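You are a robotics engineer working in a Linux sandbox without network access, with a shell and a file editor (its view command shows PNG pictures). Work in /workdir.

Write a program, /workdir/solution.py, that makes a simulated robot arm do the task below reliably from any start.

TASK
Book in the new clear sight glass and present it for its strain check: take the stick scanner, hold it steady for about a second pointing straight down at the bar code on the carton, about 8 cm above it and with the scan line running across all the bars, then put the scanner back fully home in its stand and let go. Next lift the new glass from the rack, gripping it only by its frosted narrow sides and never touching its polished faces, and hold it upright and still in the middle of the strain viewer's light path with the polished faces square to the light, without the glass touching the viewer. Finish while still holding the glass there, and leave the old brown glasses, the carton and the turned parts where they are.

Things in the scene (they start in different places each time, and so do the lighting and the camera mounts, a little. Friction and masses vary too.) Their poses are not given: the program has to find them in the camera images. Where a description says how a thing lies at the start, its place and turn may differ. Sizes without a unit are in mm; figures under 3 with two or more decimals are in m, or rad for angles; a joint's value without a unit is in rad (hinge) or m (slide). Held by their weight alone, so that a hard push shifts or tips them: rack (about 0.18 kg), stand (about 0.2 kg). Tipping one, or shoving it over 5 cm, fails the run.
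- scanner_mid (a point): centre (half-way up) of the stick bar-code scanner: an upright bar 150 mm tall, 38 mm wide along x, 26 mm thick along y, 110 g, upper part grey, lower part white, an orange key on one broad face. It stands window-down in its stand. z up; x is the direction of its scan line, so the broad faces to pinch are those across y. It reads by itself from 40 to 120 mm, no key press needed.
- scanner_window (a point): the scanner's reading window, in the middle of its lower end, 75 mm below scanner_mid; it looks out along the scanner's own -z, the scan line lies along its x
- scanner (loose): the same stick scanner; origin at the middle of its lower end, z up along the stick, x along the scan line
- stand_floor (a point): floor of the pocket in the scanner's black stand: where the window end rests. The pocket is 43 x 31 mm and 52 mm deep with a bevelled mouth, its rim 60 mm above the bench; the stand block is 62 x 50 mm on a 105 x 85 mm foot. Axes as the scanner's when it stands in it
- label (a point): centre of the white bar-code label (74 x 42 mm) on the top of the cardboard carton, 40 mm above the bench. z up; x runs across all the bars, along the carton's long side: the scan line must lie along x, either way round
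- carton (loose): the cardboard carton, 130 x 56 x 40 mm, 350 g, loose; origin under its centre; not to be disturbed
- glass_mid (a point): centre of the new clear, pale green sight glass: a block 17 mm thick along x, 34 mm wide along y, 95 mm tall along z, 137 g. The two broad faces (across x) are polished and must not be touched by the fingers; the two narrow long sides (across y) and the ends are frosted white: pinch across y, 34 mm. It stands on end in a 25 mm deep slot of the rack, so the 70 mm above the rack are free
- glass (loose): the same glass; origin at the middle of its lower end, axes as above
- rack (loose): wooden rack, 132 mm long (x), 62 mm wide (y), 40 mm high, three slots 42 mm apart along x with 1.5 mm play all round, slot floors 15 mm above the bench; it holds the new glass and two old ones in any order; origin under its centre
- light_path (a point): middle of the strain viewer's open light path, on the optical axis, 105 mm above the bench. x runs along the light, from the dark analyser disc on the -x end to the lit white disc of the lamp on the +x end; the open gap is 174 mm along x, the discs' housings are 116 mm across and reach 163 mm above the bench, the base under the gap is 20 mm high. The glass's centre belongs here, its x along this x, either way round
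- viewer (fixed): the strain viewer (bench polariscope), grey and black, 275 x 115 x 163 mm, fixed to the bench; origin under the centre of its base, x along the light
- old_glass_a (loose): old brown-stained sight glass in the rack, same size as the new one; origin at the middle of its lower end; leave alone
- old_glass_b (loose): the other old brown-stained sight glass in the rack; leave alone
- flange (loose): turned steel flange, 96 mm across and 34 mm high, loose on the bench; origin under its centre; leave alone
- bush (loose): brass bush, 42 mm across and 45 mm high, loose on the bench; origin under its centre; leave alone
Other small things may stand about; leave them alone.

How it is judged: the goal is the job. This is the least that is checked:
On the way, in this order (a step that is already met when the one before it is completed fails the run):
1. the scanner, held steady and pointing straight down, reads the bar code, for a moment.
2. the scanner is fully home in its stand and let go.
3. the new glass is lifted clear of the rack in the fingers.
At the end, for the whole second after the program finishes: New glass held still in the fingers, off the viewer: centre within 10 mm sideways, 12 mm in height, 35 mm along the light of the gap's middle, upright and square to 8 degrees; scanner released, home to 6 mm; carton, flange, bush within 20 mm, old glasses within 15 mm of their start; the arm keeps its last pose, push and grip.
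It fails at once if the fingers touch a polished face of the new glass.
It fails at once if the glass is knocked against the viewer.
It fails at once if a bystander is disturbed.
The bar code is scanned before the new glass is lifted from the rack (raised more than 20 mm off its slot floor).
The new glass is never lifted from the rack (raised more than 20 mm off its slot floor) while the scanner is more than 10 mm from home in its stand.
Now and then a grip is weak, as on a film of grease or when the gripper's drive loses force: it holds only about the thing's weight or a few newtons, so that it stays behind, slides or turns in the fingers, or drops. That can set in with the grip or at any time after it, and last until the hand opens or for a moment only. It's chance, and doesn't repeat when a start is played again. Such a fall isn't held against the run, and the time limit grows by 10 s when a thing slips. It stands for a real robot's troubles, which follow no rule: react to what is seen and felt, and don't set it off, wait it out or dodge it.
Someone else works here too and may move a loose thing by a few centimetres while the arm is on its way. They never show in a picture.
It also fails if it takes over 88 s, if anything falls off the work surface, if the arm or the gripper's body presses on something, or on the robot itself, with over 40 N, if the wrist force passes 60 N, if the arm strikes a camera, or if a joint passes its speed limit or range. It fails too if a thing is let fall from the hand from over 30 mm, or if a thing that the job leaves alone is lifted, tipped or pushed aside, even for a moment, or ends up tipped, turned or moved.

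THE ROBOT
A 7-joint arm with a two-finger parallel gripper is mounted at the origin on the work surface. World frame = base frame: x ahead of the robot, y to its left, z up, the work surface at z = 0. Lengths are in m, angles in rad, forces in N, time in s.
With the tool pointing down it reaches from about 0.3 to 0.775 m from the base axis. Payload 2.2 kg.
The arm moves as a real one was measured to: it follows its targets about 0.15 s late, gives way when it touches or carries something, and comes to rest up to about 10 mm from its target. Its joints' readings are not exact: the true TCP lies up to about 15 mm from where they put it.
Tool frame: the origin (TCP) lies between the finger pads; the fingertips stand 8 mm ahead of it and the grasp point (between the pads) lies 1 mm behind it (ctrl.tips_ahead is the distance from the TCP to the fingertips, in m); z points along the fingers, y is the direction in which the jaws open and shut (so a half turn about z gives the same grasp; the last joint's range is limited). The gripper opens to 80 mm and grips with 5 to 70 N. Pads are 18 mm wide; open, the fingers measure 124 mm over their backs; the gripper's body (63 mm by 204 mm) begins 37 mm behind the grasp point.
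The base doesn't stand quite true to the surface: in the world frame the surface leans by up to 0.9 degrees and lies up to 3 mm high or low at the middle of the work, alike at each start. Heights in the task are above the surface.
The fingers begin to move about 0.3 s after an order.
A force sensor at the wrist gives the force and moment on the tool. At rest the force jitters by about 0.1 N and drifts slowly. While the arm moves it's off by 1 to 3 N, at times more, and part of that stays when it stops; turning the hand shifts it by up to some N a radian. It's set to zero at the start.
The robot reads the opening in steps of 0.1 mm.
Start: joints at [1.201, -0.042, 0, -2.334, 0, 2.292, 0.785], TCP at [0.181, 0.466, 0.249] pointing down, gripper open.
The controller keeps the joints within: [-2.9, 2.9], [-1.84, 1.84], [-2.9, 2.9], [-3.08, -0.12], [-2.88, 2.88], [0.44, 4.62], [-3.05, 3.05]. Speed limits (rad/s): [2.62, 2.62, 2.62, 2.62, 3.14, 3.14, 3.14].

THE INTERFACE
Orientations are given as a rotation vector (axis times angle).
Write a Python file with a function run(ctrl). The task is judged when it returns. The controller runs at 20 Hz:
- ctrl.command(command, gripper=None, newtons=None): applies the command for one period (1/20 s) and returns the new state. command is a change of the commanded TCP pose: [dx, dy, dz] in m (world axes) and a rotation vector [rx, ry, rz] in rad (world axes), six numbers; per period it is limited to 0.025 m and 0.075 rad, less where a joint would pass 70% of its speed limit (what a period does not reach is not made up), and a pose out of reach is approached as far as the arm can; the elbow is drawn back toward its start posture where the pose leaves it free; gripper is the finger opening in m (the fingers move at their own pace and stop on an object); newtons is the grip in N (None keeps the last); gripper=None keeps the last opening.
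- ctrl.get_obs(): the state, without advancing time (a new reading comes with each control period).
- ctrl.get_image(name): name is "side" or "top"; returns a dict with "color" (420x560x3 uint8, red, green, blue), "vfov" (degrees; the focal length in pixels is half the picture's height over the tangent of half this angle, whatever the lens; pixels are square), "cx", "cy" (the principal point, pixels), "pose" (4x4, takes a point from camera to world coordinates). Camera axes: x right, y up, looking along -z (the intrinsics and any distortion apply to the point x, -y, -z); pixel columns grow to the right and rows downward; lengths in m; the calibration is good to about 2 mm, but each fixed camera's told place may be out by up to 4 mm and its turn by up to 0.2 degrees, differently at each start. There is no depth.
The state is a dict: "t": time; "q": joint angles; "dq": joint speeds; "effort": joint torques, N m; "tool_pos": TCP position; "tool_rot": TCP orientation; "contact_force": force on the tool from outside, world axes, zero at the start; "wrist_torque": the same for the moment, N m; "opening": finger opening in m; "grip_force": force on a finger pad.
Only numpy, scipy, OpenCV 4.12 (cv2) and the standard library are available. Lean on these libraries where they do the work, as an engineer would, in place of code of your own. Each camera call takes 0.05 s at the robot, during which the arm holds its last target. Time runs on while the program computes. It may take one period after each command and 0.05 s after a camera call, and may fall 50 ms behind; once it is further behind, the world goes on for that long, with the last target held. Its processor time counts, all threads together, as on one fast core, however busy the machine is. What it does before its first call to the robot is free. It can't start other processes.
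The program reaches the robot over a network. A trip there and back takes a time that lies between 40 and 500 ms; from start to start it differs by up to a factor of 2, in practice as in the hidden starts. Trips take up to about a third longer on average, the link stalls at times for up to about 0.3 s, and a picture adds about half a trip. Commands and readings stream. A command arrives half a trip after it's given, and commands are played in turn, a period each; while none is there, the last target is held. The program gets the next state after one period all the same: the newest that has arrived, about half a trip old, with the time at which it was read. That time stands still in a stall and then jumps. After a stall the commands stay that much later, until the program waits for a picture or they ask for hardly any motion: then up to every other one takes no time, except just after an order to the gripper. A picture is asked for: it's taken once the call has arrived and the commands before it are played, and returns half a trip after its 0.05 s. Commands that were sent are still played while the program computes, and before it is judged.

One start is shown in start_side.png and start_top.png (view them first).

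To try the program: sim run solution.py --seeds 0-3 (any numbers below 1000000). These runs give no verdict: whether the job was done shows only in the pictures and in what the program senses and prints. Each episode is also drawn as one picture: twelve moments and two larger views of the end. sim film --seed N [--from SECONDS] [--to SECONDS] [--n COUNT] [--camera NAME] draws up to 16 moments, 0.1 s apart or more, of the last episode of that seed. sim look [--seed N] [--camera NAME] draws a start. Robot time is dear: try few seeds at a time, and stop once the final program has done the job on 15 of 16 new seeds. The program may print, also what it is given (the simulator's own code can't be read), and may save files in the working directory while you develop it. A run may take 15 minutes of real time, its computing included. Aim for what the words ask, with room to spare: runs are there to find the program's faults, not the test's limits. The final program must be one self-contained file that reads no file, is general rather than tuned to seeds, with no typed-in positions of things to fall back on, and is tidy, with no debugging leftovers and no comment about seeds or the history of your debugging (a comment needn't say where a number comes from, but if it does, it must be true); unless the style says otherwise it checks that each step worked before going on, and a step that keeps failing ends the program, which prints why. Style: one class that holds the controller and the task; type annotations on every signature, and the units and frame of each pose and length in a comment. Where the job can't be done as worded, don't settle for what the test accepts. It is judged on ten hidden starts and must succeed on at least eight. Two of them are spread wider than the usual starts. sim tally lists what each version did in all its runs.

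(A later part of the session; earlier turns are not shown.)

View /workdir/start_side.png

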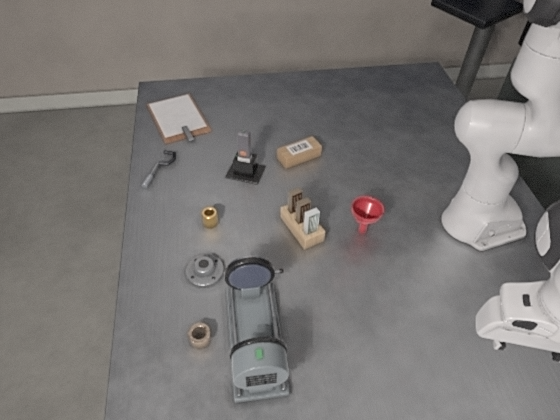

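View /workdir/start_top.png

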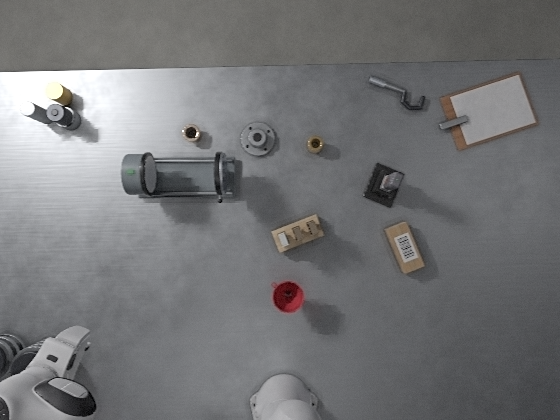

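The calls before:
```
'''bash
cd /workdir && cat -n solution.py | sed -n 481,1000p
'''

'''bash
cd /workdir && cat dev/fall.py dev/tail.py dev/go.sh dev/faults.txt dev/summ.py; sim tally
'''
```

```text
   481	        prior, information = self.state.copy(), np.linalg.inv(self.covariance)
   482	        for index in range(rounds):
   483	            outlines = [(view, self.edges(view, wanted), radius) for view, wanted, radius in sightings]
   484	            matches = [match(view, edges, 0 if index else radius)
   485	                       for view, edges, radius in outlines if len(edges["sign"])]
   486	            if not matches:
   487	                return
   488	            misses = self.residuals(self.state, matches)
   489	            slopes = np.array([self.residuals(self.state + 1e-5 * unit, matches) - misses
   490	                               for unit in np.eye(len(prior))]).T / 1e-5
   491	            trust = weights = np.concatenate([found["weight"] * np.where(np.isin(found["body"], known), .2, 1)
   492	                                              for found in matches])
   493	            for _ in range(6):
   494	                total = information + slopes.T @ (weights[:, None] * slopes)
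   495	                change = np.linalg.solve(total, information @ (prior - self.state) - slopes.T @ (weights * misses))
   496	                weights = trust / (1 + ((misses + slopes @ change) / .6) ** 2)
   497	            self.state += change
   498	            self.covariance = np.linalg.inv(total)
   499	
   500	    # ------------------------------------------------------------ looking
   501	
   502	    def pictures(self) -> tuple[Record, Record]:
   503	        """The top and side views of the resting arm."""
   504	        top = self.ctrl.get_image("top")
   505	        self.obs = self.ctrl.get_obs()
   506	        return make_view("top", top, self.obs), make_view("side", self.ctrl.get_image("side"), self.obs)
   507	
   508	    def candidates(self, view: Record, score: Array, height: float, count: int, taken: list[Array]) -> list[Array]:
   509	        """World x, y (m) of a score picture's peaks at a height (m), within reach and off the taken x, y."""
   510	        camera = self.camera(view, self.state)
   511	        pixels = np.dstack(np.indices(score.shape)[::-1])
   512	        rays = np.dstack([(pixels - view["centre"]) / view["focal"], np.ones(score.shape)]) @ camera[:3, :3].T
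   513	        places = (camera[:3, 3] + rays * ((height - camera[2, 3]) / rays[..., 2:]))[..., :2]
   514	        reach = np.linalg.norm(places, axis=2)
   515	        usable = (reach > .26) & (reach < .84) & (places[..., 0] > .15)
   516	        places, score = places[usable], score[usable]
   517	        peaks = []
   518	        for place in taken:
   519	            score[np.linalg.norm(places - place, axis=1) < .065] = -np.inf
   520	        for _ in range(count):
   521	            peaks.append(places[score.argmax()])
   522	            score[np.linalg.norm(places - peaks[-1], axis=1) < .06] = -np.inf
   523	        return peaks
   524	
   525	    def search(self, view: Record, name: str, guesses: Sequence[Array], radius: float,
   526	               alone: bool = False) -> tuple[float, Array]:
   527	        """Best agreement and x, y, yaw (m, rad, on the bench) of a thing within a radius (m) of some guesses."""
   528	        best = -np.inf, guesses[0]
   529	        moves = np.pad(grid(radius, .003), ((0, 0), (0, 1)))
   530	        camera, state, wanted = self.camera(view, self.state), self.state.copy(), self.with_contents(name)
   531	        for guess in guesses:
   532	            state[PART[name]] = guess
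   533	            scene = self.scene(state, view["obs"])
   534	            edges = outline(view, camera, {body: scene[body] for body in wanted} if alone else scene, wanted)
   535	            middle = np.r_[guess[:2], .04]
   536	            scores = agreement(view, edges, project(view, camera, middle + moves) - project(view, camera, middle))
   537	            if scores.max() > best[0]:
   538	                best = float(scores.max()), guess + moves[scores.argmax()]
   539	        return best
   540	
   541	    def find(self, top: Record, name: str, guesses: Sequence[Array], radius: float) -> Array:
   542	        """Find a thing afresh within a radius (m) of guesses of x, y, yaw; returns its world x, y (m)."""
   543	        score, place = self.search(top, name, guesses, radius, alone=True)
   544	        if score < SEEN:
   545	            raise RuntimeError(f"the {name} cannot be found")
   546	        self.restart(name, place, SPREAD[name])
   547	        return place[:2]
   548	
   549	    def survey(self) -> None:
   550	        """Find everything on the bench while the arm is out of the way."""
   551	        top, side = self.pictures()
   552	        self.first_top, self.side_eye = top, side["pose"][:3, 3]
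   553	        grey, warmth, green, level = top["channels"]
   554	        self.mount_home("scanner")
   555	
   556	        switch = self.candidates(top, blurred(green, 1.5) - blurred(green, 8), SWITCH[2], 1, [])[0]
   557	        self.find(top, "viewer", [np.r_[switch - SWITCH[0] * np.array([np.cos(yaw), np.sin(yaw)]), yaw]
   558	                                  for yaw in np.arange(0, 360, 3) * DEG], .009)
   559	        taken = list(apply(self.where("viewer"), np.array([(x, 0, 0) for x in np.linspace(-.08, .12, 5)]))[:, :2])
   560	
   561	        wood = np.clip((warmth - np.median(warmth)) / level, 0, .25) * (green > -.1 * grey)
   562	        wood = blurred(cv2.morphologyEx(wood, cv2.MORPH_CLOSE, np.ones((19, 19), np.uint8)), 14)
   563	        black = blurred(np.log(level), 25) - blurred(np.log(level), 9)
   564	        for name, score, count in (("carton", wood, 4), ("rack", wood, 3), ("stand", black, 4)):
   565	            guesses = [np.r_[place, yaw] for place in self.candidates(top, score, .03, count, taken)
   566	                       for yaw in np.arange(0, 180, 7.5) * DEG]
   567	            taken.append(self.find(top, name, guesses, .036))
   568	
   569	        glass = THINGS["glass"]
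   570	        tops = np.array([(SLOT_PITCH * slot, 0, glass["floor"] + glass["size"][2]) for slot in (-1, 0, 1)])
   571	        columns, rows = project(top, self.camera(top, self.state), apply(self.where("rack"), tops)).T
   572	        self.slot = int(map_coordinates(level - warmth, [rows, columns], order=1).argmax()) - 1
   573	        self.mount_home("glass")
   574	        everything = [*LOOSE, *THINGS, "viewer"]
   575	        self.refine([(top, everything, 0), (side, everything, 5)], rounds=4)
   576	        self.home_fit = {thing: self.fit_of(side, [thing]) for thing in THINGS}
   577	
   578	    def calibrate(self) -> None:
   579	        """Show the hand broadside to the cameras, over the rack, for a first measure of the joints' offsets."""
   580	        showing = raised(self.where("rack"), CLEAR_HEIGHT + .03) @ DOWN
   581	        self.move(self.either_way(showing, showing, self.obs["q"])[0], FAST, opening=OPEN)
   582	        for _ in range(TRIES):
   583	            self.rest(.4)
   584	            top, side = self.pictures()
   585	            self.refine([(top, ["cap"], 14), (side, HAND, 12)])
   586	            if self.fit_of(top, ["cap"]) > SEEN and self.fit_of(side, HAND) > SEEN / 2:
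   587	                return
   588	        raise RuntimeError("the hand cannot be found in the pictures")
   589	
   590	    def follow(self, view: Record, name: str) -> bool:
   591	        """Look for a loose thing round its last place, in case it was moved; False if it seems to be gone."""
   592	        if len(self.edges(view, [name])["sign"]) < FEW_SAMPLES:
   593	            return True
   594	        last = self.state[PART[name]].copy()
   595	        staying = self.search(view, name, [last], .003)[0]
   596	        score, place = self.search(view, name, [last + (0, 0, turn * DEG) for turn in range(-30, 31, 6)], .06)
   597	        if score > max(staying + .08, SEEN):
   598	            self.note(f"the {name} has moved")
   599	            self.restart(name, place, SPREAD[name])
   600	        else:
   601	            self.covariance[PART[name], PART[name]] += np.diag(np.square([.001, .001, .1 * DEG]))
   602	        return score > SEEN
   603	
   604	    def follow_held(self, side: Record, thing: str) -> None:
   605	        """Look for the held thing in the fingers, in case it has slid or turned about the pinch."""
   606	        camera, scene = self.camera(side, self.state), self.scene(self.state, side["obs"])
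   607	        hand, expected = scene["hand"][1], scene[thing][1]
   608	        slides = np.array([(across, down) for across in np.arange(-2, 3) * .003 for down in np.arange(-4, 15) * .0025])
   609	        moves = slides @ np.array([np.cross(hand[:3, 1], (0, 0, -1)), (0, 0, -1)])
   610	        best = max(self.fit_of(side, [thing]) + .1, SEEN), expected
   611	        for turn in np.arange(-30, 31, 3) * DEG:
   612	            turned = hand @ pose(rotvec=(0, turn, 0)) @ np.linalg.inv(hand) @ expected
   613	            shifts = project(side, camera, turned[:3, 3] + moves) - project(side, camera, turned[:3, 3])
   614	            scores = agreement(side, outline(side, camera, {**scene, thing: (thing, turned)}, [thing]), shifts)
   615	            scores -= .3 * abs(turn) + 10 * np.abs(slides[:, 0])  # sliding straight down is the likeliest
   616	            if scores.max() > best[0]:
   617	                best = scores.max(), pose(moves[scores.argmax()]) @ turned
   618	        if best[1] is expected:
   619	            self.covariance[PART[thing], PART[thing]] += np.diag(np.square([.0003, 0, .002, 0, .3 * DEG, 0]))
   620	        else:
   621	            self.note(f"the {thing} has shifted in the fingers")
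   622	            self.mount(thing, "hand", np.linalg.inv(hand) @ best[1], SLIP_SPREAD)
   623	            self.shifted = True
   624	
   625	    def look(self, name: str) -> bool:
   626	        """Measure the hand, what it holds and one thing on the bench; False if that thing seems to be gone."""
   627	        top, side = self.pictures()
   628	        self.check_grip()
   629	        self.restart("play", 0, SPREAD["play"])
   630	        found = name not in LOOSE or self.follow(side, name)
   631	        sightings = [(top, ["cap"], 2), (side, ["cap"], 1), (side, HAND, 1)]
   632	        if found:
   633	            sightings.append((side, self.with_contents(name), 0))
   634	        if self.held:
   635	            self.follow_held(side, self.held)
   636	            sightings.append((side, [self.held], 0))
   637	        self.refine(sightings, known=self.with_contents(name))
   638	        return found
   639	
   640	    def is_home(self, thing: str) -> bool:
   641	        """Whether a thing that was let go is seen to stand fully down in its holder."""
   642	        self.mount_home(thing)
   643	        side, holder = self.pictures()[1], THINGS[thing]["holder"]
   644	        before = self.state.copy(), self.covariance.copy()
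   645	        if self.follow(side, holder):
   646	            self.refine([(side, [holder, thing], 0)], known=[holder])
   647	            if self.fit_of(side, [thing]) > .65 * self.home_fit[thing]:
   648	                return True
   649	        self.state, self.covariance = before
   650	        return False
   651	
   652	    def hunt(self, views: Sequence[Record], thing: str, guesses: Sequence[Array], radius: float,
   653	             heights: Sequence[float]) -> tuple[float, Array]:
   654	        """Best agreement and world pose of a fallen thing.
   655	
   656	        Each guessed pose is shifted sideways by up to a radius (m), with its lowest corner at each of the
   657	        heights (m above the bench).
   658	        """
   659	        best = -np.inf, guesses[0]
   660	        reach = round(radius / .002)  # px
   661	        shifts, flat, corners = grid(reach, 1.0), grid(radius, .0025), box(THINGS[thing]["size"])
   662	        cameras, to_bench = [self.camera(view, self.state) for view in views], np.linalg.inv(self.bench(self.state))
   663	        for guess in guesses:
   664	            middle, lowest = apply(guess, corners).mean(0), apply(to_bench @ guess, corners)[:, 2].min()
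   665	            moves = np.vstack([np.c_[flat, np.full(len(flat), height - lowest)] for height in heights])
   666	            scores = np.zeros(len(moves))
   667	            for view, camera in zip(views, cameras):
   668	                edges = outline(view, camera, {thing: (thing, guess)}, [thing])
   669	                fits = agreement(view, {key: value[::2] for key, value in edges.items()}, shifts)
   670	                index = project(view, camera, middle + moves) - project(view, camera, middle) + reach
   671	                scores += map_coordinates(fits.reshape(2 * reach + 1, -1), index.T[::-1], order=1) / len(views)
   672	            if scores.max() > best[0]:
   673	                best = float(scores.max()), pose(moves[scores.argmax()]) @ guess
   674	        return best
   675	
   676	    def new_spots(self, top: Record, thing: str, lost_at: Array) -> list[Array]:
   677	        """World x, y (m) where the top view differs most from the start, near a world position (m)."""
   678	        camera = self.camera(top, self.state)
   679	        change = np.log(top["channels"][LEVEL] / self.first_top["channels"][LEVEL])
   680	        change = np.abs(change - np.median(change))
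   681	        home = apply(self.where(THINGS[thing]["holder"]) @ self.seat(thing), box(THINGS[thing]["size"]))
   682	        vacated = cv2.convexHull(project(top, camera, home).round().astype(np.int32))
   683	        cv2.polylines(cv2.fillConvexPoly(change, vacated, 0), [vacated], True, 0, 5)
   684	        pixels = np.dstack(np.indices(change.shape)[::-1])
   685	        distance = np.linalg.norm(pixels - project(top, camera, lost_at * (1, 1, 0)), axis=2)
   686	        return self.candidates(top, blurred(change, 6) / (1 + (distance / 80) ** 2), .04, 3, [])
   687	
   688	    def find_fallen(self, thing: str, lost_at: Array) -> None:
   689	        """With the arm parked, find a thing that fell from a world position (m): standing, lying or leaning."""
   690	        views = top, side = self.pictures()
   691	        del self.mounts[thing]
   692	        for name in LOOSE:
   693	            self.follow(top, name)
   694	        self.refine([(view, LOOSE, 0) for view in views], known=LOOSE)
   695	
   696	        half = THINGS[thing]["size"][2] / 2
   697	        foot, quarter = pose((0, 0, -half)), planar((0, 0, np.pi / 2))  # the thing's pose in a frame at its centre
   698	        lying, spots = pose(rotvec=(0, np.pi / 2, 0)), self.new_spots(top, thing, lost_at)
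   699	        leads = []
   700	        for spot, (rests, height, yaws) in product(spots, (([np.eye(4)], half, 180), ([lying, lying @ quarter], .02, 360))):
   701	            guesses = [pose((*spot, height + .02), (0, 0, yaw * DEG)) @ rest @ foot
   702	                       for rest in rests for yaw in range(0, yaws, 10)]
   703	            leads.append(self.hunt([top], thing, guesses, .05, [.02]))
< truncated lines 224-277 >
...757	        """TCP pose in a thing's frame for gripping it: the least tilted one that also suits where it must go."""
   758	        facts, frame = THINGS[thing], self.where(thing)
   759	        stops = [self.where("viewer") @ CHECK_POSE]
   760	        if thing == "scanner":
   761	            stops = [self.where("carton") @ SCAN_POSE, self.where("stand") @ self.seat(thing)][self.scanned:]
   762	        underside = apply(frame, box(facts["size"]))[:, 2].min()
   763	        options = []
   764	        for slant in (0, 10, 20, 35, 45, 55, 70, 90):
   765	            for spin, tilt in product(facts["spins"][:2 if frame[2, 2] > .9 else 4], {slant * DEG, -slant * DEG}):
   766	                grasp = frame @ pose((0, 0, facts["size"][2] - facts["grip"]), (0, 0, spin)) @ DOWN
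   767	                grasp = grasp @ pose(rotvec=(0, tilt, 0))
   768	                if grasp[2, 2] > -.55 or abs(grasp[2, 1]) > .4:
   769	                    continue
   770	                grasp = raised(grasp, max(0.0, underside + .003 - apply(grasp, FINGER_POINTS)[:, 2].min()))
   771	                pinch = np.linalg.inv(frame) @ grasp
   772	                joints, penalty = self.strain(self.obs["q"], grasp)
   773	                travel = joint_cost(self.obs["q"], joints)
   774	                for stop in stops:
   775	                    _, joints, extra, leg = self.either_way(stop @ pinch, stop, joints)
   776	                    penalty, travel = penalty + extra, travel + .5 * leg
   777	                options.append((penalty + travel + slant / 20, penalty, pinch))
   778	            if any(penalty == 0 for _, penalty, _ in options):
   779	                break
   780	        _, penalty, pinch = min(options, key=lambda entry: entry[0], default=(0, np.inf, None))
   781	        if penalty > 22:
   782	            raise RuntimeError(f"there is no safe way to grip the {thing} where it is")
   783	        return pinch
   784	
   785	    def carrying(self, target: Array) -> Array:
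   786	        """TCP pose that brings the held thing to a world pose, either way round."""
   787	        goal = target @ np.linalg.inv(self.where(self.held)) @ self.where("hand")
   788	        return self.either_way(goal, target, self.obs["q"])[0]
   789	
   790	    # ------------------------------------------------------------ moving
   791	
   792	    def tcp(self) -> Array:
   793	        """True world pose of the TCP, from the latest joint readings."""
   794	        return arm_frames(self.obs["q"] + self.state[PART["joints"]])[7]
   795	
   796	    def grip_is_weak(self) -> bool:
   797	        """Whether the pads press clearly less than ordered."""
   798	        return self.obs["grip_force"] < .7 * GRIP_FORCE
   799	
   800	    def check_grip(self) -> None:
   801	        """Raise GripLost if the jaws no longer stand at the held thing's width."""
   802	        if self.held and self.obs["opening"] < self.width - .004:
   803	            raise GripLost(f"the {self.held} has slipped out of the fingers")
   804	
   805	    def send(self, change: Array, opening: float | None = None) -> None:
   806	        """Change the commanded TCP pose (m, rad, world axes) for one period; squeeze harder if the grip gives."""
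   807	        change = change / max(1, np.linalg.norm(change[:3]) / .025, np.linalg.norm(change[3:]) / .075)
   808	        self.sent = displaced(self.sent, change)
   809	        if opening is not None:
   810	            self.force = GRIP_FORCE
   811	        elif self.held and self.force < TOP_FORCE and (self.shifted or self.grip_is_weak()):
   812	            self.note("the grip is giving: squeezing harder")
   813	            opening, self.force = 0.0, TOP_FORCE
   814	            self.covariance[PART[self.held], PART[self.held]] += np.diag(SLIP_SPREAD ** 2)
   815	        self.obs = self.ctrl.command(change, opening, None if opening is None else self.force)
   816	        self.check_grip()
   817	
   818	    def step(self, velocity: Array, learning: Array, opening: float | None = None) -> None:
   819	        """Steer toward the goal for one period.
   820	
   821	        The arm is a spring with friction in its joints, so the command leads the goal by the stretch that
   822	        overcomes the friction of each joint that should turn. `velocity` is the goal's (m/s, rad/s, world
   823	        axes); `learning` (6x6) picks the part of the pose error that is integrated.
   824	        """
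   825	        frames = arm_frames(self.obs["q"] + self.state[PART["joints"]])
   826	        error, to_tool = difference(self.goal, frames[7]), jacobian(frames)
   827	        to_joints = np.linalg.pinv(to_tool)
   828	        stiffness = np.diag(JOINT_STIFFNESS) + to_tool.T @ (TOOL_STIFFNESS[:, None] * to_tool)
   829	        elbow = (np.eye(7) - to_joints @ to_tool) @ (self.posture - self.obs["q"]) * ELBOW_RATE
   830	        ahead = to_joints @ error + .6 * (to_joints @ velocity + elbow)
   831	        torque = TORQUE_BIAS + self.trim + FRICTION * np.tanh(4 * ahead * np.diag(stiffness) / FRICTION)
   832	        if self.held:
   833	            torque += to_tool[2] * THINGS[self.held]["weight"]
   834	        misread = difference(pose(self.obs["tool_pos"], self.obs["tool_rot"]), frames[7])
   835	        target = displaced(self.goal, misread + to_tool @ np.linalg.solve(stiffness, torque))
   836	        last = self.obs["t"]
   837	        self.send(difference(target, self.sent), opening)
   838	        if self.obs["t"] > last:
   839	            self.trim = np.clip(self.trim + .08 * stiffness @ to_joints @ learning @ error, -2 * FRICTION, 2 * FRICTION)
   840	
   841	    def rest(self, seconds: float) -> None:
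   842	        """Hold the commanded pose."""
   843	        for _ in range(round(seconds / PERIOD)):
   844	            self.send(np.zeros(6))
   845	
   846	    def move(self, goal: Array, speed: float, opening: float | None = None, limit: float = 15.0,
   847	             abort: Callable[[], bool] | None = None) -> bool:
   848	        """Go straight to a TCP pose at a mean speed (m/s); False if a force limit (N) or `abort` stopped it."""
   849	        start, path = self.goal, difference(goal, self.goal)
   850	        length, angle = np.linalg.norm(path[:3]), np.linalg.norm(path[3:])
   851	        duration = max(length / speed, angle / TURN_RATE, np.sqrt(length / .2), .1)
   852	        sideways = np.zeros((6, 6))
   853	        if speed <= SLOW and angle < 3 * DEG and length > .003:
   854	            sideways = np.eye(6)
   855	            sideways[:3, :3] -= np.outer(path[:3], path[:3]) / length ** 2
   856	        force, pressed = self.obs["contact_force"], 0
   857	        for share in np.r_[np.linspace(0, 1, int(duration / PERIOD) + 2)[1:], np.ones(4 if length > .003 else 0)]:
   858	            self.goal = displaced(start, path * share ** 2 * (3 - 2 * share))
   859	            self.step(path * 6 * share * (1 - share) / duration, sideways, opening)
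   860	            opening = None
   861	            pressed = pressed + 1 if np.linalg.norm(self.obs["contact_force"] - force) > limit else 0
   862	            if pressed == 2 or (abort and abort()):
   863	                self.goal = self.tcp()
   864	                for _ in range(6):
   865	                    self.step(np.zeros(6), np.zeros((6, 6)))
   866	                return False
   867	        return True
   868	
   869	    def above(self, goal: Array, height: float) -> Array:
   870	        """A TCP pose, raised if need be so that the hand and its load are above a world z (m)."""
   871	        points = np.vstack([FINGER_POINTS, BODY_POINTS])
   872	        if self.held:
   873	            inside = np.linalg.inv(self.where("hand")) @ self.where(self.held)
   874	            points = np.vstack([points, apply(inside, box(THINGS[self.held]["size"]))])
   875	        return raised(goal, max(0.0, height - apply(goal, points)[:, 2].min()))
   876	
   877	    def travel(self, goal: Array) -> None:
   878	        """Go to a TCP pose: up, across above everything in the way, and down."""
   879	        height = THINGS[self.held]["carry"] if self.held else CLEAR_HEIGHT
   880	        path = difference(goal, self.goal)
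   881	        legs = [(goal, FAST / 2)]
   882	        if np.linalg.norm(path[:2]) > .015 or np.linalg.norm(path[3:]) > 25 * DEG:
   883	            legs[:0] = [(self.above(self.goal, height), FAST / 2), (self.above(goal, height), FAST)]
   884	        for leg, speed in legs:
   885	            if np.linalg.norm(difference(leg, self.goal)) > .001 and not self.move(leg, speed):
   886	                raise RuntimeError("the arm has run into something")
   887	
   888	    def settle(self, tolerance: float = .0008, seconds: float = 2.0) -> None:
   889	        """Trim the command until the TCP rests within a tolerance (m; twice that in height) or the time is up."""
   890	        calm = 0
   891	        for count in range(round(seconds / PERIOD)):
   892	            self.step(np.zeros(6), np.eye(6) * (count >= 2))
   893	            error = difference(self.goal, self.tcp()) * (1, 1, .5, .1, .1, .1)
   894	            calm = calm + 1 if max(np.linalg.norm(error[:3]), np.linalg.norm(error[3:])) < tolerance else 0
   895	            if calm >= 3:
   896	                break
   897	
   898	    def is_at(self, goal: Array, tolerance: float) -> bool:
   899	        """Whether the TCP is within a tolerance (m) and 3 degrees of a pose."""
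   900	        miss = difference(goal, self.tcp())
   901	        return bool(np.linalg.norm(miss[:3]) < tolerance and np.linalg.norm(miss[3:]) < 3 * DEG)
   902	
   903	    def jaws(self, opening: float) -> None:
   904	        """Order an opening (m) and wait for the fingers to come to rest."""
   905	        self.send(np.zeros(6), opening)
   906	        ordered = self.obs["t"]
   907	        readings = []
   908	        for _ in range(round(3 / PERIOD)):
   909	            self.rest(PERIOD)
   910	            readings.append((self.obs["t"], self.obs["opening"]))
   911	            earlier = [gap for time, gap in readings if ordered + .5 < time <= self.obs["t"] - .15]
   912	            if earlier and abs(earlier[-1] - self.obs["opening"]) < .0003:
   913	                break
   914	
   915	    def release(self) -> None:
   916	        """Open the hand and draw it up, clear of what it held."""
   917	        self.held = None
   918	        self.jaws(OPEN)
   919	        if self.obs["opening"] < OPEN - .01:
   920	            self.jaws(OPEN)
   921	        self.move(raised(self.goal, HOVER), 2 * SLOW)
   922	
   923	    # ------------------------------------------------------------ the task
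   924	
   925	    def approach(self, name: str, aim: Callable[[], Array]) -> None:
   926	        """Go to a TCP pose that depends on a thing, until a fresh look at the thing agrees."""
   927	        for _ in range(TRIES):
   928	            self.travel(aim())
   929	            self.settle(.003, 1.0)
   930	            if self.look(name) and self.is_at(aim(), .008):
   931	                return
   932	        raise RuntimeError(f"the hand cannot be lined up with the {name}")
   933	
   934	    def grip(self, thing: str) -> None:
   935	        """Close the fingers on a thing where it stands or lies."""
   936	        site = thing if self.mounts[thing][0] == "world" else THINGS[thing]["holder"]
   937	        pinch, planned = self.choose_pinch(thing), self.where(thing)
   938	        self.approach(site, lambda: raised(self.where(thing) @ pinch, HOVER))
   939	        if np.linalg.norm(difference(self.where(thing), planned)[:3]) > .01:
   940	            pinch = self.choose_pinch(thing)
   941	            self.approach(site, lambda: raised(self.where(thing) @ pinch, HOVER))
   942	        if self.move(self.where(thing) @ pinch, SLOW, limit=6):
   943	            self.settle(.002, .8)
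   944	        if not (self.look(site) and self.is_at(self.where(thing) @ pinch, .006)):
   945	            raise GripLost(f"the fingers did not get round the {thing}")
   946	        self.move(self.where(thing) @ pinch, SLOW)
   947	        self.settle()
   948	        self.jaws(0.0)
   949	
   950	        inside = np.linalg.inv(self.where("hand")) @ self.where(thing)
   951	        axis = int(np.abs(inside[1, :3]).argmax())
   952	        if abs(self.obs["opening"] - THINGS[thing]["size"][axis]) > .004 or self.grip_is_weak():
   953	            raise GripLost(f"the grip on the {thing} is not firm")
   954	        square = Rotation.align_vectors([(0, np.sign(inside[1, axis]), 0)], [inside[:3, axis]])[0]
   955	        inside = pose(rotvec=square.as_rotvec()) @ inside  # the pads square and centre it
   956	        inside[1, 3] = 0
   957	        self.mount(thing, "hand", inside, GRIP_SPREAD)
   958	        self.held, self.width, self.shifted = thing, THINGS[thing]["size"][axis], False
   959	
   960	    def take(self, thing: str) -> None:
   961	        """Grip a thing and lift it clear; if the grip gives while it is still in its holder, set it down again."""
   962	        facts, at_home = THINGS[thing], self.mounts[thing][0] != "world"
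   963	        self.grip(thing)
   964	        start, depth = self.goal, facts["rim"] - facts["floor"]
   965	
   966	        def rise() -> float:
   967	            return float(self.where(thing)[2, 3] - (self.where(facts["holder"]) @ self.seat(thing))[2, 3])
   968	
   969	        if at_home:
   970	            firm = self.move(raised(start, depth + .006), CREEP,
   971	                             abort=lambda: self.grip_is_weak() and self.goal[2, 3] - start[2, 3] < depth - .012)
   972	            if firm:
   973	                self.rest(.1)
   974	                self.look(facts["holder"])
   975	            if not firm or (self.shifted and rise() < depth - .002):
   976	                self.move(raised(self.goal, -rise()), CREEP, limit=3)
   977	                raise GripLost(f"the grip on the {thing} is giving")
   978	        else:
   979	            self.move(raised(start, .03), SLOW)
   980	        if thing == "glass" or not at_home:
   981	            self.move(self.above(self.goal, facts["carry"]), FAST / 2)
   982	            self.rest(.2)
   983	            self.look(facts["holder"])
   984	
   985	    def scan(self) -> None:
   986	        """Hold the scanner still over the label, and check afterwards that it was in place."""
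   987	        def aim() -> Array:
   988	            return self.carrying(self.where("carton") @ SCAN_POSE)
   989	
   990	        for _ in range(TRIES):
   991	            self.approach("carton", aim)
   992	            self.move(aim(), SLOW)
   993	            self.settle(.0015)
   994	            self.rest(1.2)
   995	            if self.look("carton") and self.is_at(aim(), .005):
   996	                self.scanned = True
   997	                return
   998	        raise RuntimeError("the scanner cannot be held over the label")
   999	
  1000	    def put_home(self) -> None:
```

```text
from show import *
T=[]; import os; V=os.environ.get('V')
for f in sys.argv[1:]:
    R=pickle.load(open(f,'rb')); L=[L for L in R['looks'] if L['phase'].startswith('find_fallen')][0]; th=L['phase'][12:]; J=load(L,'before'); J.target=th
    J.first_top=make_view('top',R['looks'][0]['top'],J.obs); J.side_eye=L['side']['pose'][:3,3]
    lost=[s for s in R['steps'] if s[4].startswith('recover')][0][2][:3,3]
    h=J.hunt
    def hh(*a):
        r=h(*a); print('   hunt',round(r[0],2),r[1][:3,3]*100,r[1][2,:3]); return r
    J.hunt=hh; t=time.time()
    try:
        J.find_fallen(th,lost); print(f,round(time.time()-t,1),'s',J.where(th)[:3,3]*100,J.where(th)[2,:3]*100,[round(J.fit_of(v,[th]),2) for v in J.pictures()])
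        st=J.strain
        def ss(q,g):
            r=st(q,g); V and print('      ',g[:3,3]*100,g[:3,2]*10,g[:3,1]*10,round(r[1],1),r[0]/DEG); return r
        J.strain=ss
        p=J.choose_pinch(th); print('  pinch',(J.where(th)@p)[:3,2]*100,p[:3,2]*100)
    except RuntimeError as e: print(f,e)
    T.append(np.hstack([draw(J,L,cam,J.where(th)[:3,3]+[0,0,.02],55,5) for cam in ('top','side')]))
cv2.imwrite('data/z.png',np.vstack(T))

# ---- development recorder
import pickle as _pk, traceback as _tb
_J=SightGlassJob; _REC=dict(steps=[],looks=[]); _raw=[]
_mv=make_view
def make_view(name,image,obs):
    v=_mv(name,image,obs); _raw.append(image); return v
def _snap(s): return dict(state=s.state.copy(),covariance=s.covariance.copy(),mounts=dict(s.mounts),slot=s.slot,held=s.held,obs=s.obs,goal=s.goal.copy())
_ph=['']
def _wrap(n):
    f=getattr(_J,n)
    def g(s,*a,**k):
        if n=='send':
            try: return f(s,*a,**k)
            finally: _REC['steps'].append((s.obs,s.goal.copy(),s.tcp(),s.trim.copy()[:6],_ph[-1],s.sent.copy()))
        if n=='pictures':
            r=f(s); _REC['looks'].append(dict(top=_raw[-2],side=_raw[-1],before=_snap(s),phase=_ph[-1])); return r
        lab=n+':'+','.join(x for x in a if isinstance(x,str)); _ph.append(lab); t=s.obs['t']; nl=len(_REC['looks'])
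        try: return f(s,*a,**k)
        finally:
            _ph.pop()
            for L in _REC['looks'][nl:]: L.setdefault('after',_snap(s))
            if n!='look': _REC.setdefault('times',[]).append(f"{lab}{t:.0f}-{s.obs['t']:.0f}")
    setattr(_J,n,g)
for _n in 'send pictures survey calibrate look take scan put_home present find_fallen recover is_home inspect'.split():
    if hasattr(_J,_n): _wrap(_n)
_run=run
class _Faulty:
    def __init__(s,c): s.c=c; s.get_obs=c.get_obs; s.get_image=c.get_image; s.f=None; s.n={}; s.left=0
    def command(s,d,g=None,n=None):
        if s.f is None: s.f=list(eval(open('/workdir/dev/faults.txt').read()).get(int(abs(_REC['looks'][0]['top']['pose'][0,3])*1e6),[]))
        o=s.c.get_obs(); ph=_ph[-1]
        if o['grip_force']>1: s.n[ph]=s.n.get(ph,0)+1
        if s.f and not s.left and s.f[0][0]==ph and s.n.get(ph,0)>=s.f[0][1]:
            _,_,gap,s.left=s.f.pop(0); s.left+=1; print('   [fault]',round(o['t'],1),ph); return s.c.command(d,o['opening']+gap,5)
        if s.left:
            s.left-=1; return s.c.command(d,None if s.left else 0.,None if s.left else 40)
        return s.c.command(d,g,n)
def run(ctrl):
    try: _run(_Faulty(ctrl))
    except Exception: print(_tb.format_exc())
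    k=int(abs(_REC['looks'][0]['top']['pose'][0,3])*1e6)
    S=_REC['steps']; held=[o['grip_force'] for o,*_ in S if o['grip_force']>0]
    print('id',k,' '.join(_REC.get('times',[])))
    _pk.dump(_REC,open(f'/workdir/data/run{k}.pkl','wb'))
cd /workdir; cat solution.py dev/tail.py > dev/dev_solution.py; sim run dev/dev_solution.py --seeds $1 | grep -v -E "drawn|printed"
{450619:[('scan:',24,.004,8)],
 435282:[('scan:',22,.001,0),('present:',15,.001,0)],
 444916:[('scan:',70,.004,8)],
 458158:[('take:glass',42,.004,8)]}
from show import *
import os
fs=sorted(glob.glob('data/run*.pkl'),key=os.path.getmtime)[-int(sys.argv[1]):]; T=[]
for f in fs:
    R=pickle.load(open(f,'rb')); Ls=R['looks']; J0=load(Ls[0],'after'); J=load(Ls[-1],'after'); S=R['steps']
    rel=np.linalg.inv(J.where('viewer'))@J.where('glass')@pose((0,0,.0475))
    # lateral deviation while in the holders
    dev={}
    for o,g,t,tr,ph,_ in S:
        if o['grip_force']>1 and ((ph=='take:glass' and t[2,3]<.115) or (ph in('take:scanner','put_home:') and t[2,3]<.188)): dev[ph]=max(dev.get(ph,0),np.linalg.norm(difference(g,t)[:2])*1e3)
    G=[o['grip_force'] for o,*_ in S if o['grip_force']>0]
    print(f[8:14],'moved',{k:(np.linalg.norm(J.where(k)[:2,3]-J0.where(k)[:2,3])*1e3).round(1).item() for k in ('stand','rack','carton')},'dev',np.array(list(dev.values())),'final',(rel[:3,3]-[0,0,.105])*1e3,rel[[0,1,0],[2,2,1]]*57,'grip',np.percentile(G,[3,50]))
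    print('    held fit',[f"{K.fit_of(make_view('side',L['side'],K.obs),[K.held]):.2f}" for L in Ls for K in [load(L,'after')] if L['before']['held'] and K.held], [ (np.linalg.inv(K.where('hand'))@K.where(K.held))[[0,2],3].round(4).__mul__(1e3).round(0).tolist() for L in Ls for K in [load(L,'after')] if L['before']['held'] and K.held])
    pick=[[L for L in Ls if L['phase']=='look:carton'][-1],[L for L in Ls if L['phase']=='look:stand'][-1],[L for L in Ls if L['phase']=='look:rack'][-1],Ls[-1]] if any(L['phase']=='look:rack' for L in Ls) else Ls[-4:]
    T.append(np.vstack([draw(K,L,'side',K.where('hand')[:3,3]-[0,0,.08],42,3) for L in pick for K in [load(L,'after')]]))
while len(T)%8: T.append(T[0]*0)
cv2.imwrite('data/z.png',np.vstack([np.hstack(T[i:i+8]) for i in range(0,len(T),8)]))
version 1, dev/cap.py: 14 runs, on seeds 0-13; peak wrist force 0 N, highest fall 0 mm, largest shift of a thing to be left alone 0 mm
version 2, dev/hand.py: 2 runs, on seeds 1-2; peak wrist force 4 N, highest fall 0 mm, largest shift of a thing to be left alone 0 mm
version 3, dev/hand.py: 5 runs, on seeds 20-24; peak wrist force 3 N, highest fall 0 mm, largest shift of a thing to be left alone 0 mm
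version 4, dev/dev_solution.py: 2 runs, on seeds 0-1; peak wrist force 4 N, highest fall 0 mm, largest shift of a thing to be left alone 9 mm
version 5, dev/dev_solution.py: 8 runs, on seeds 0-7; peak wrist force 6 N, highest fall 0 mm, largest shift of a thing to be left alone 0 mm
version 6, dev/dev_solution.py: 4 runs, on seeds 0-3; peak wrist force 5 N, highest fall 132 mm, largest shift of a thing to be left alone 0 mm
version 7, dev/dev_solution.py: 4 runs, on seeds 0-3; peak wrist force 8 N, highest fall 92 mm, largest shift of a thing to be left alone 1 mm
The program as it stands hasn't run.
```

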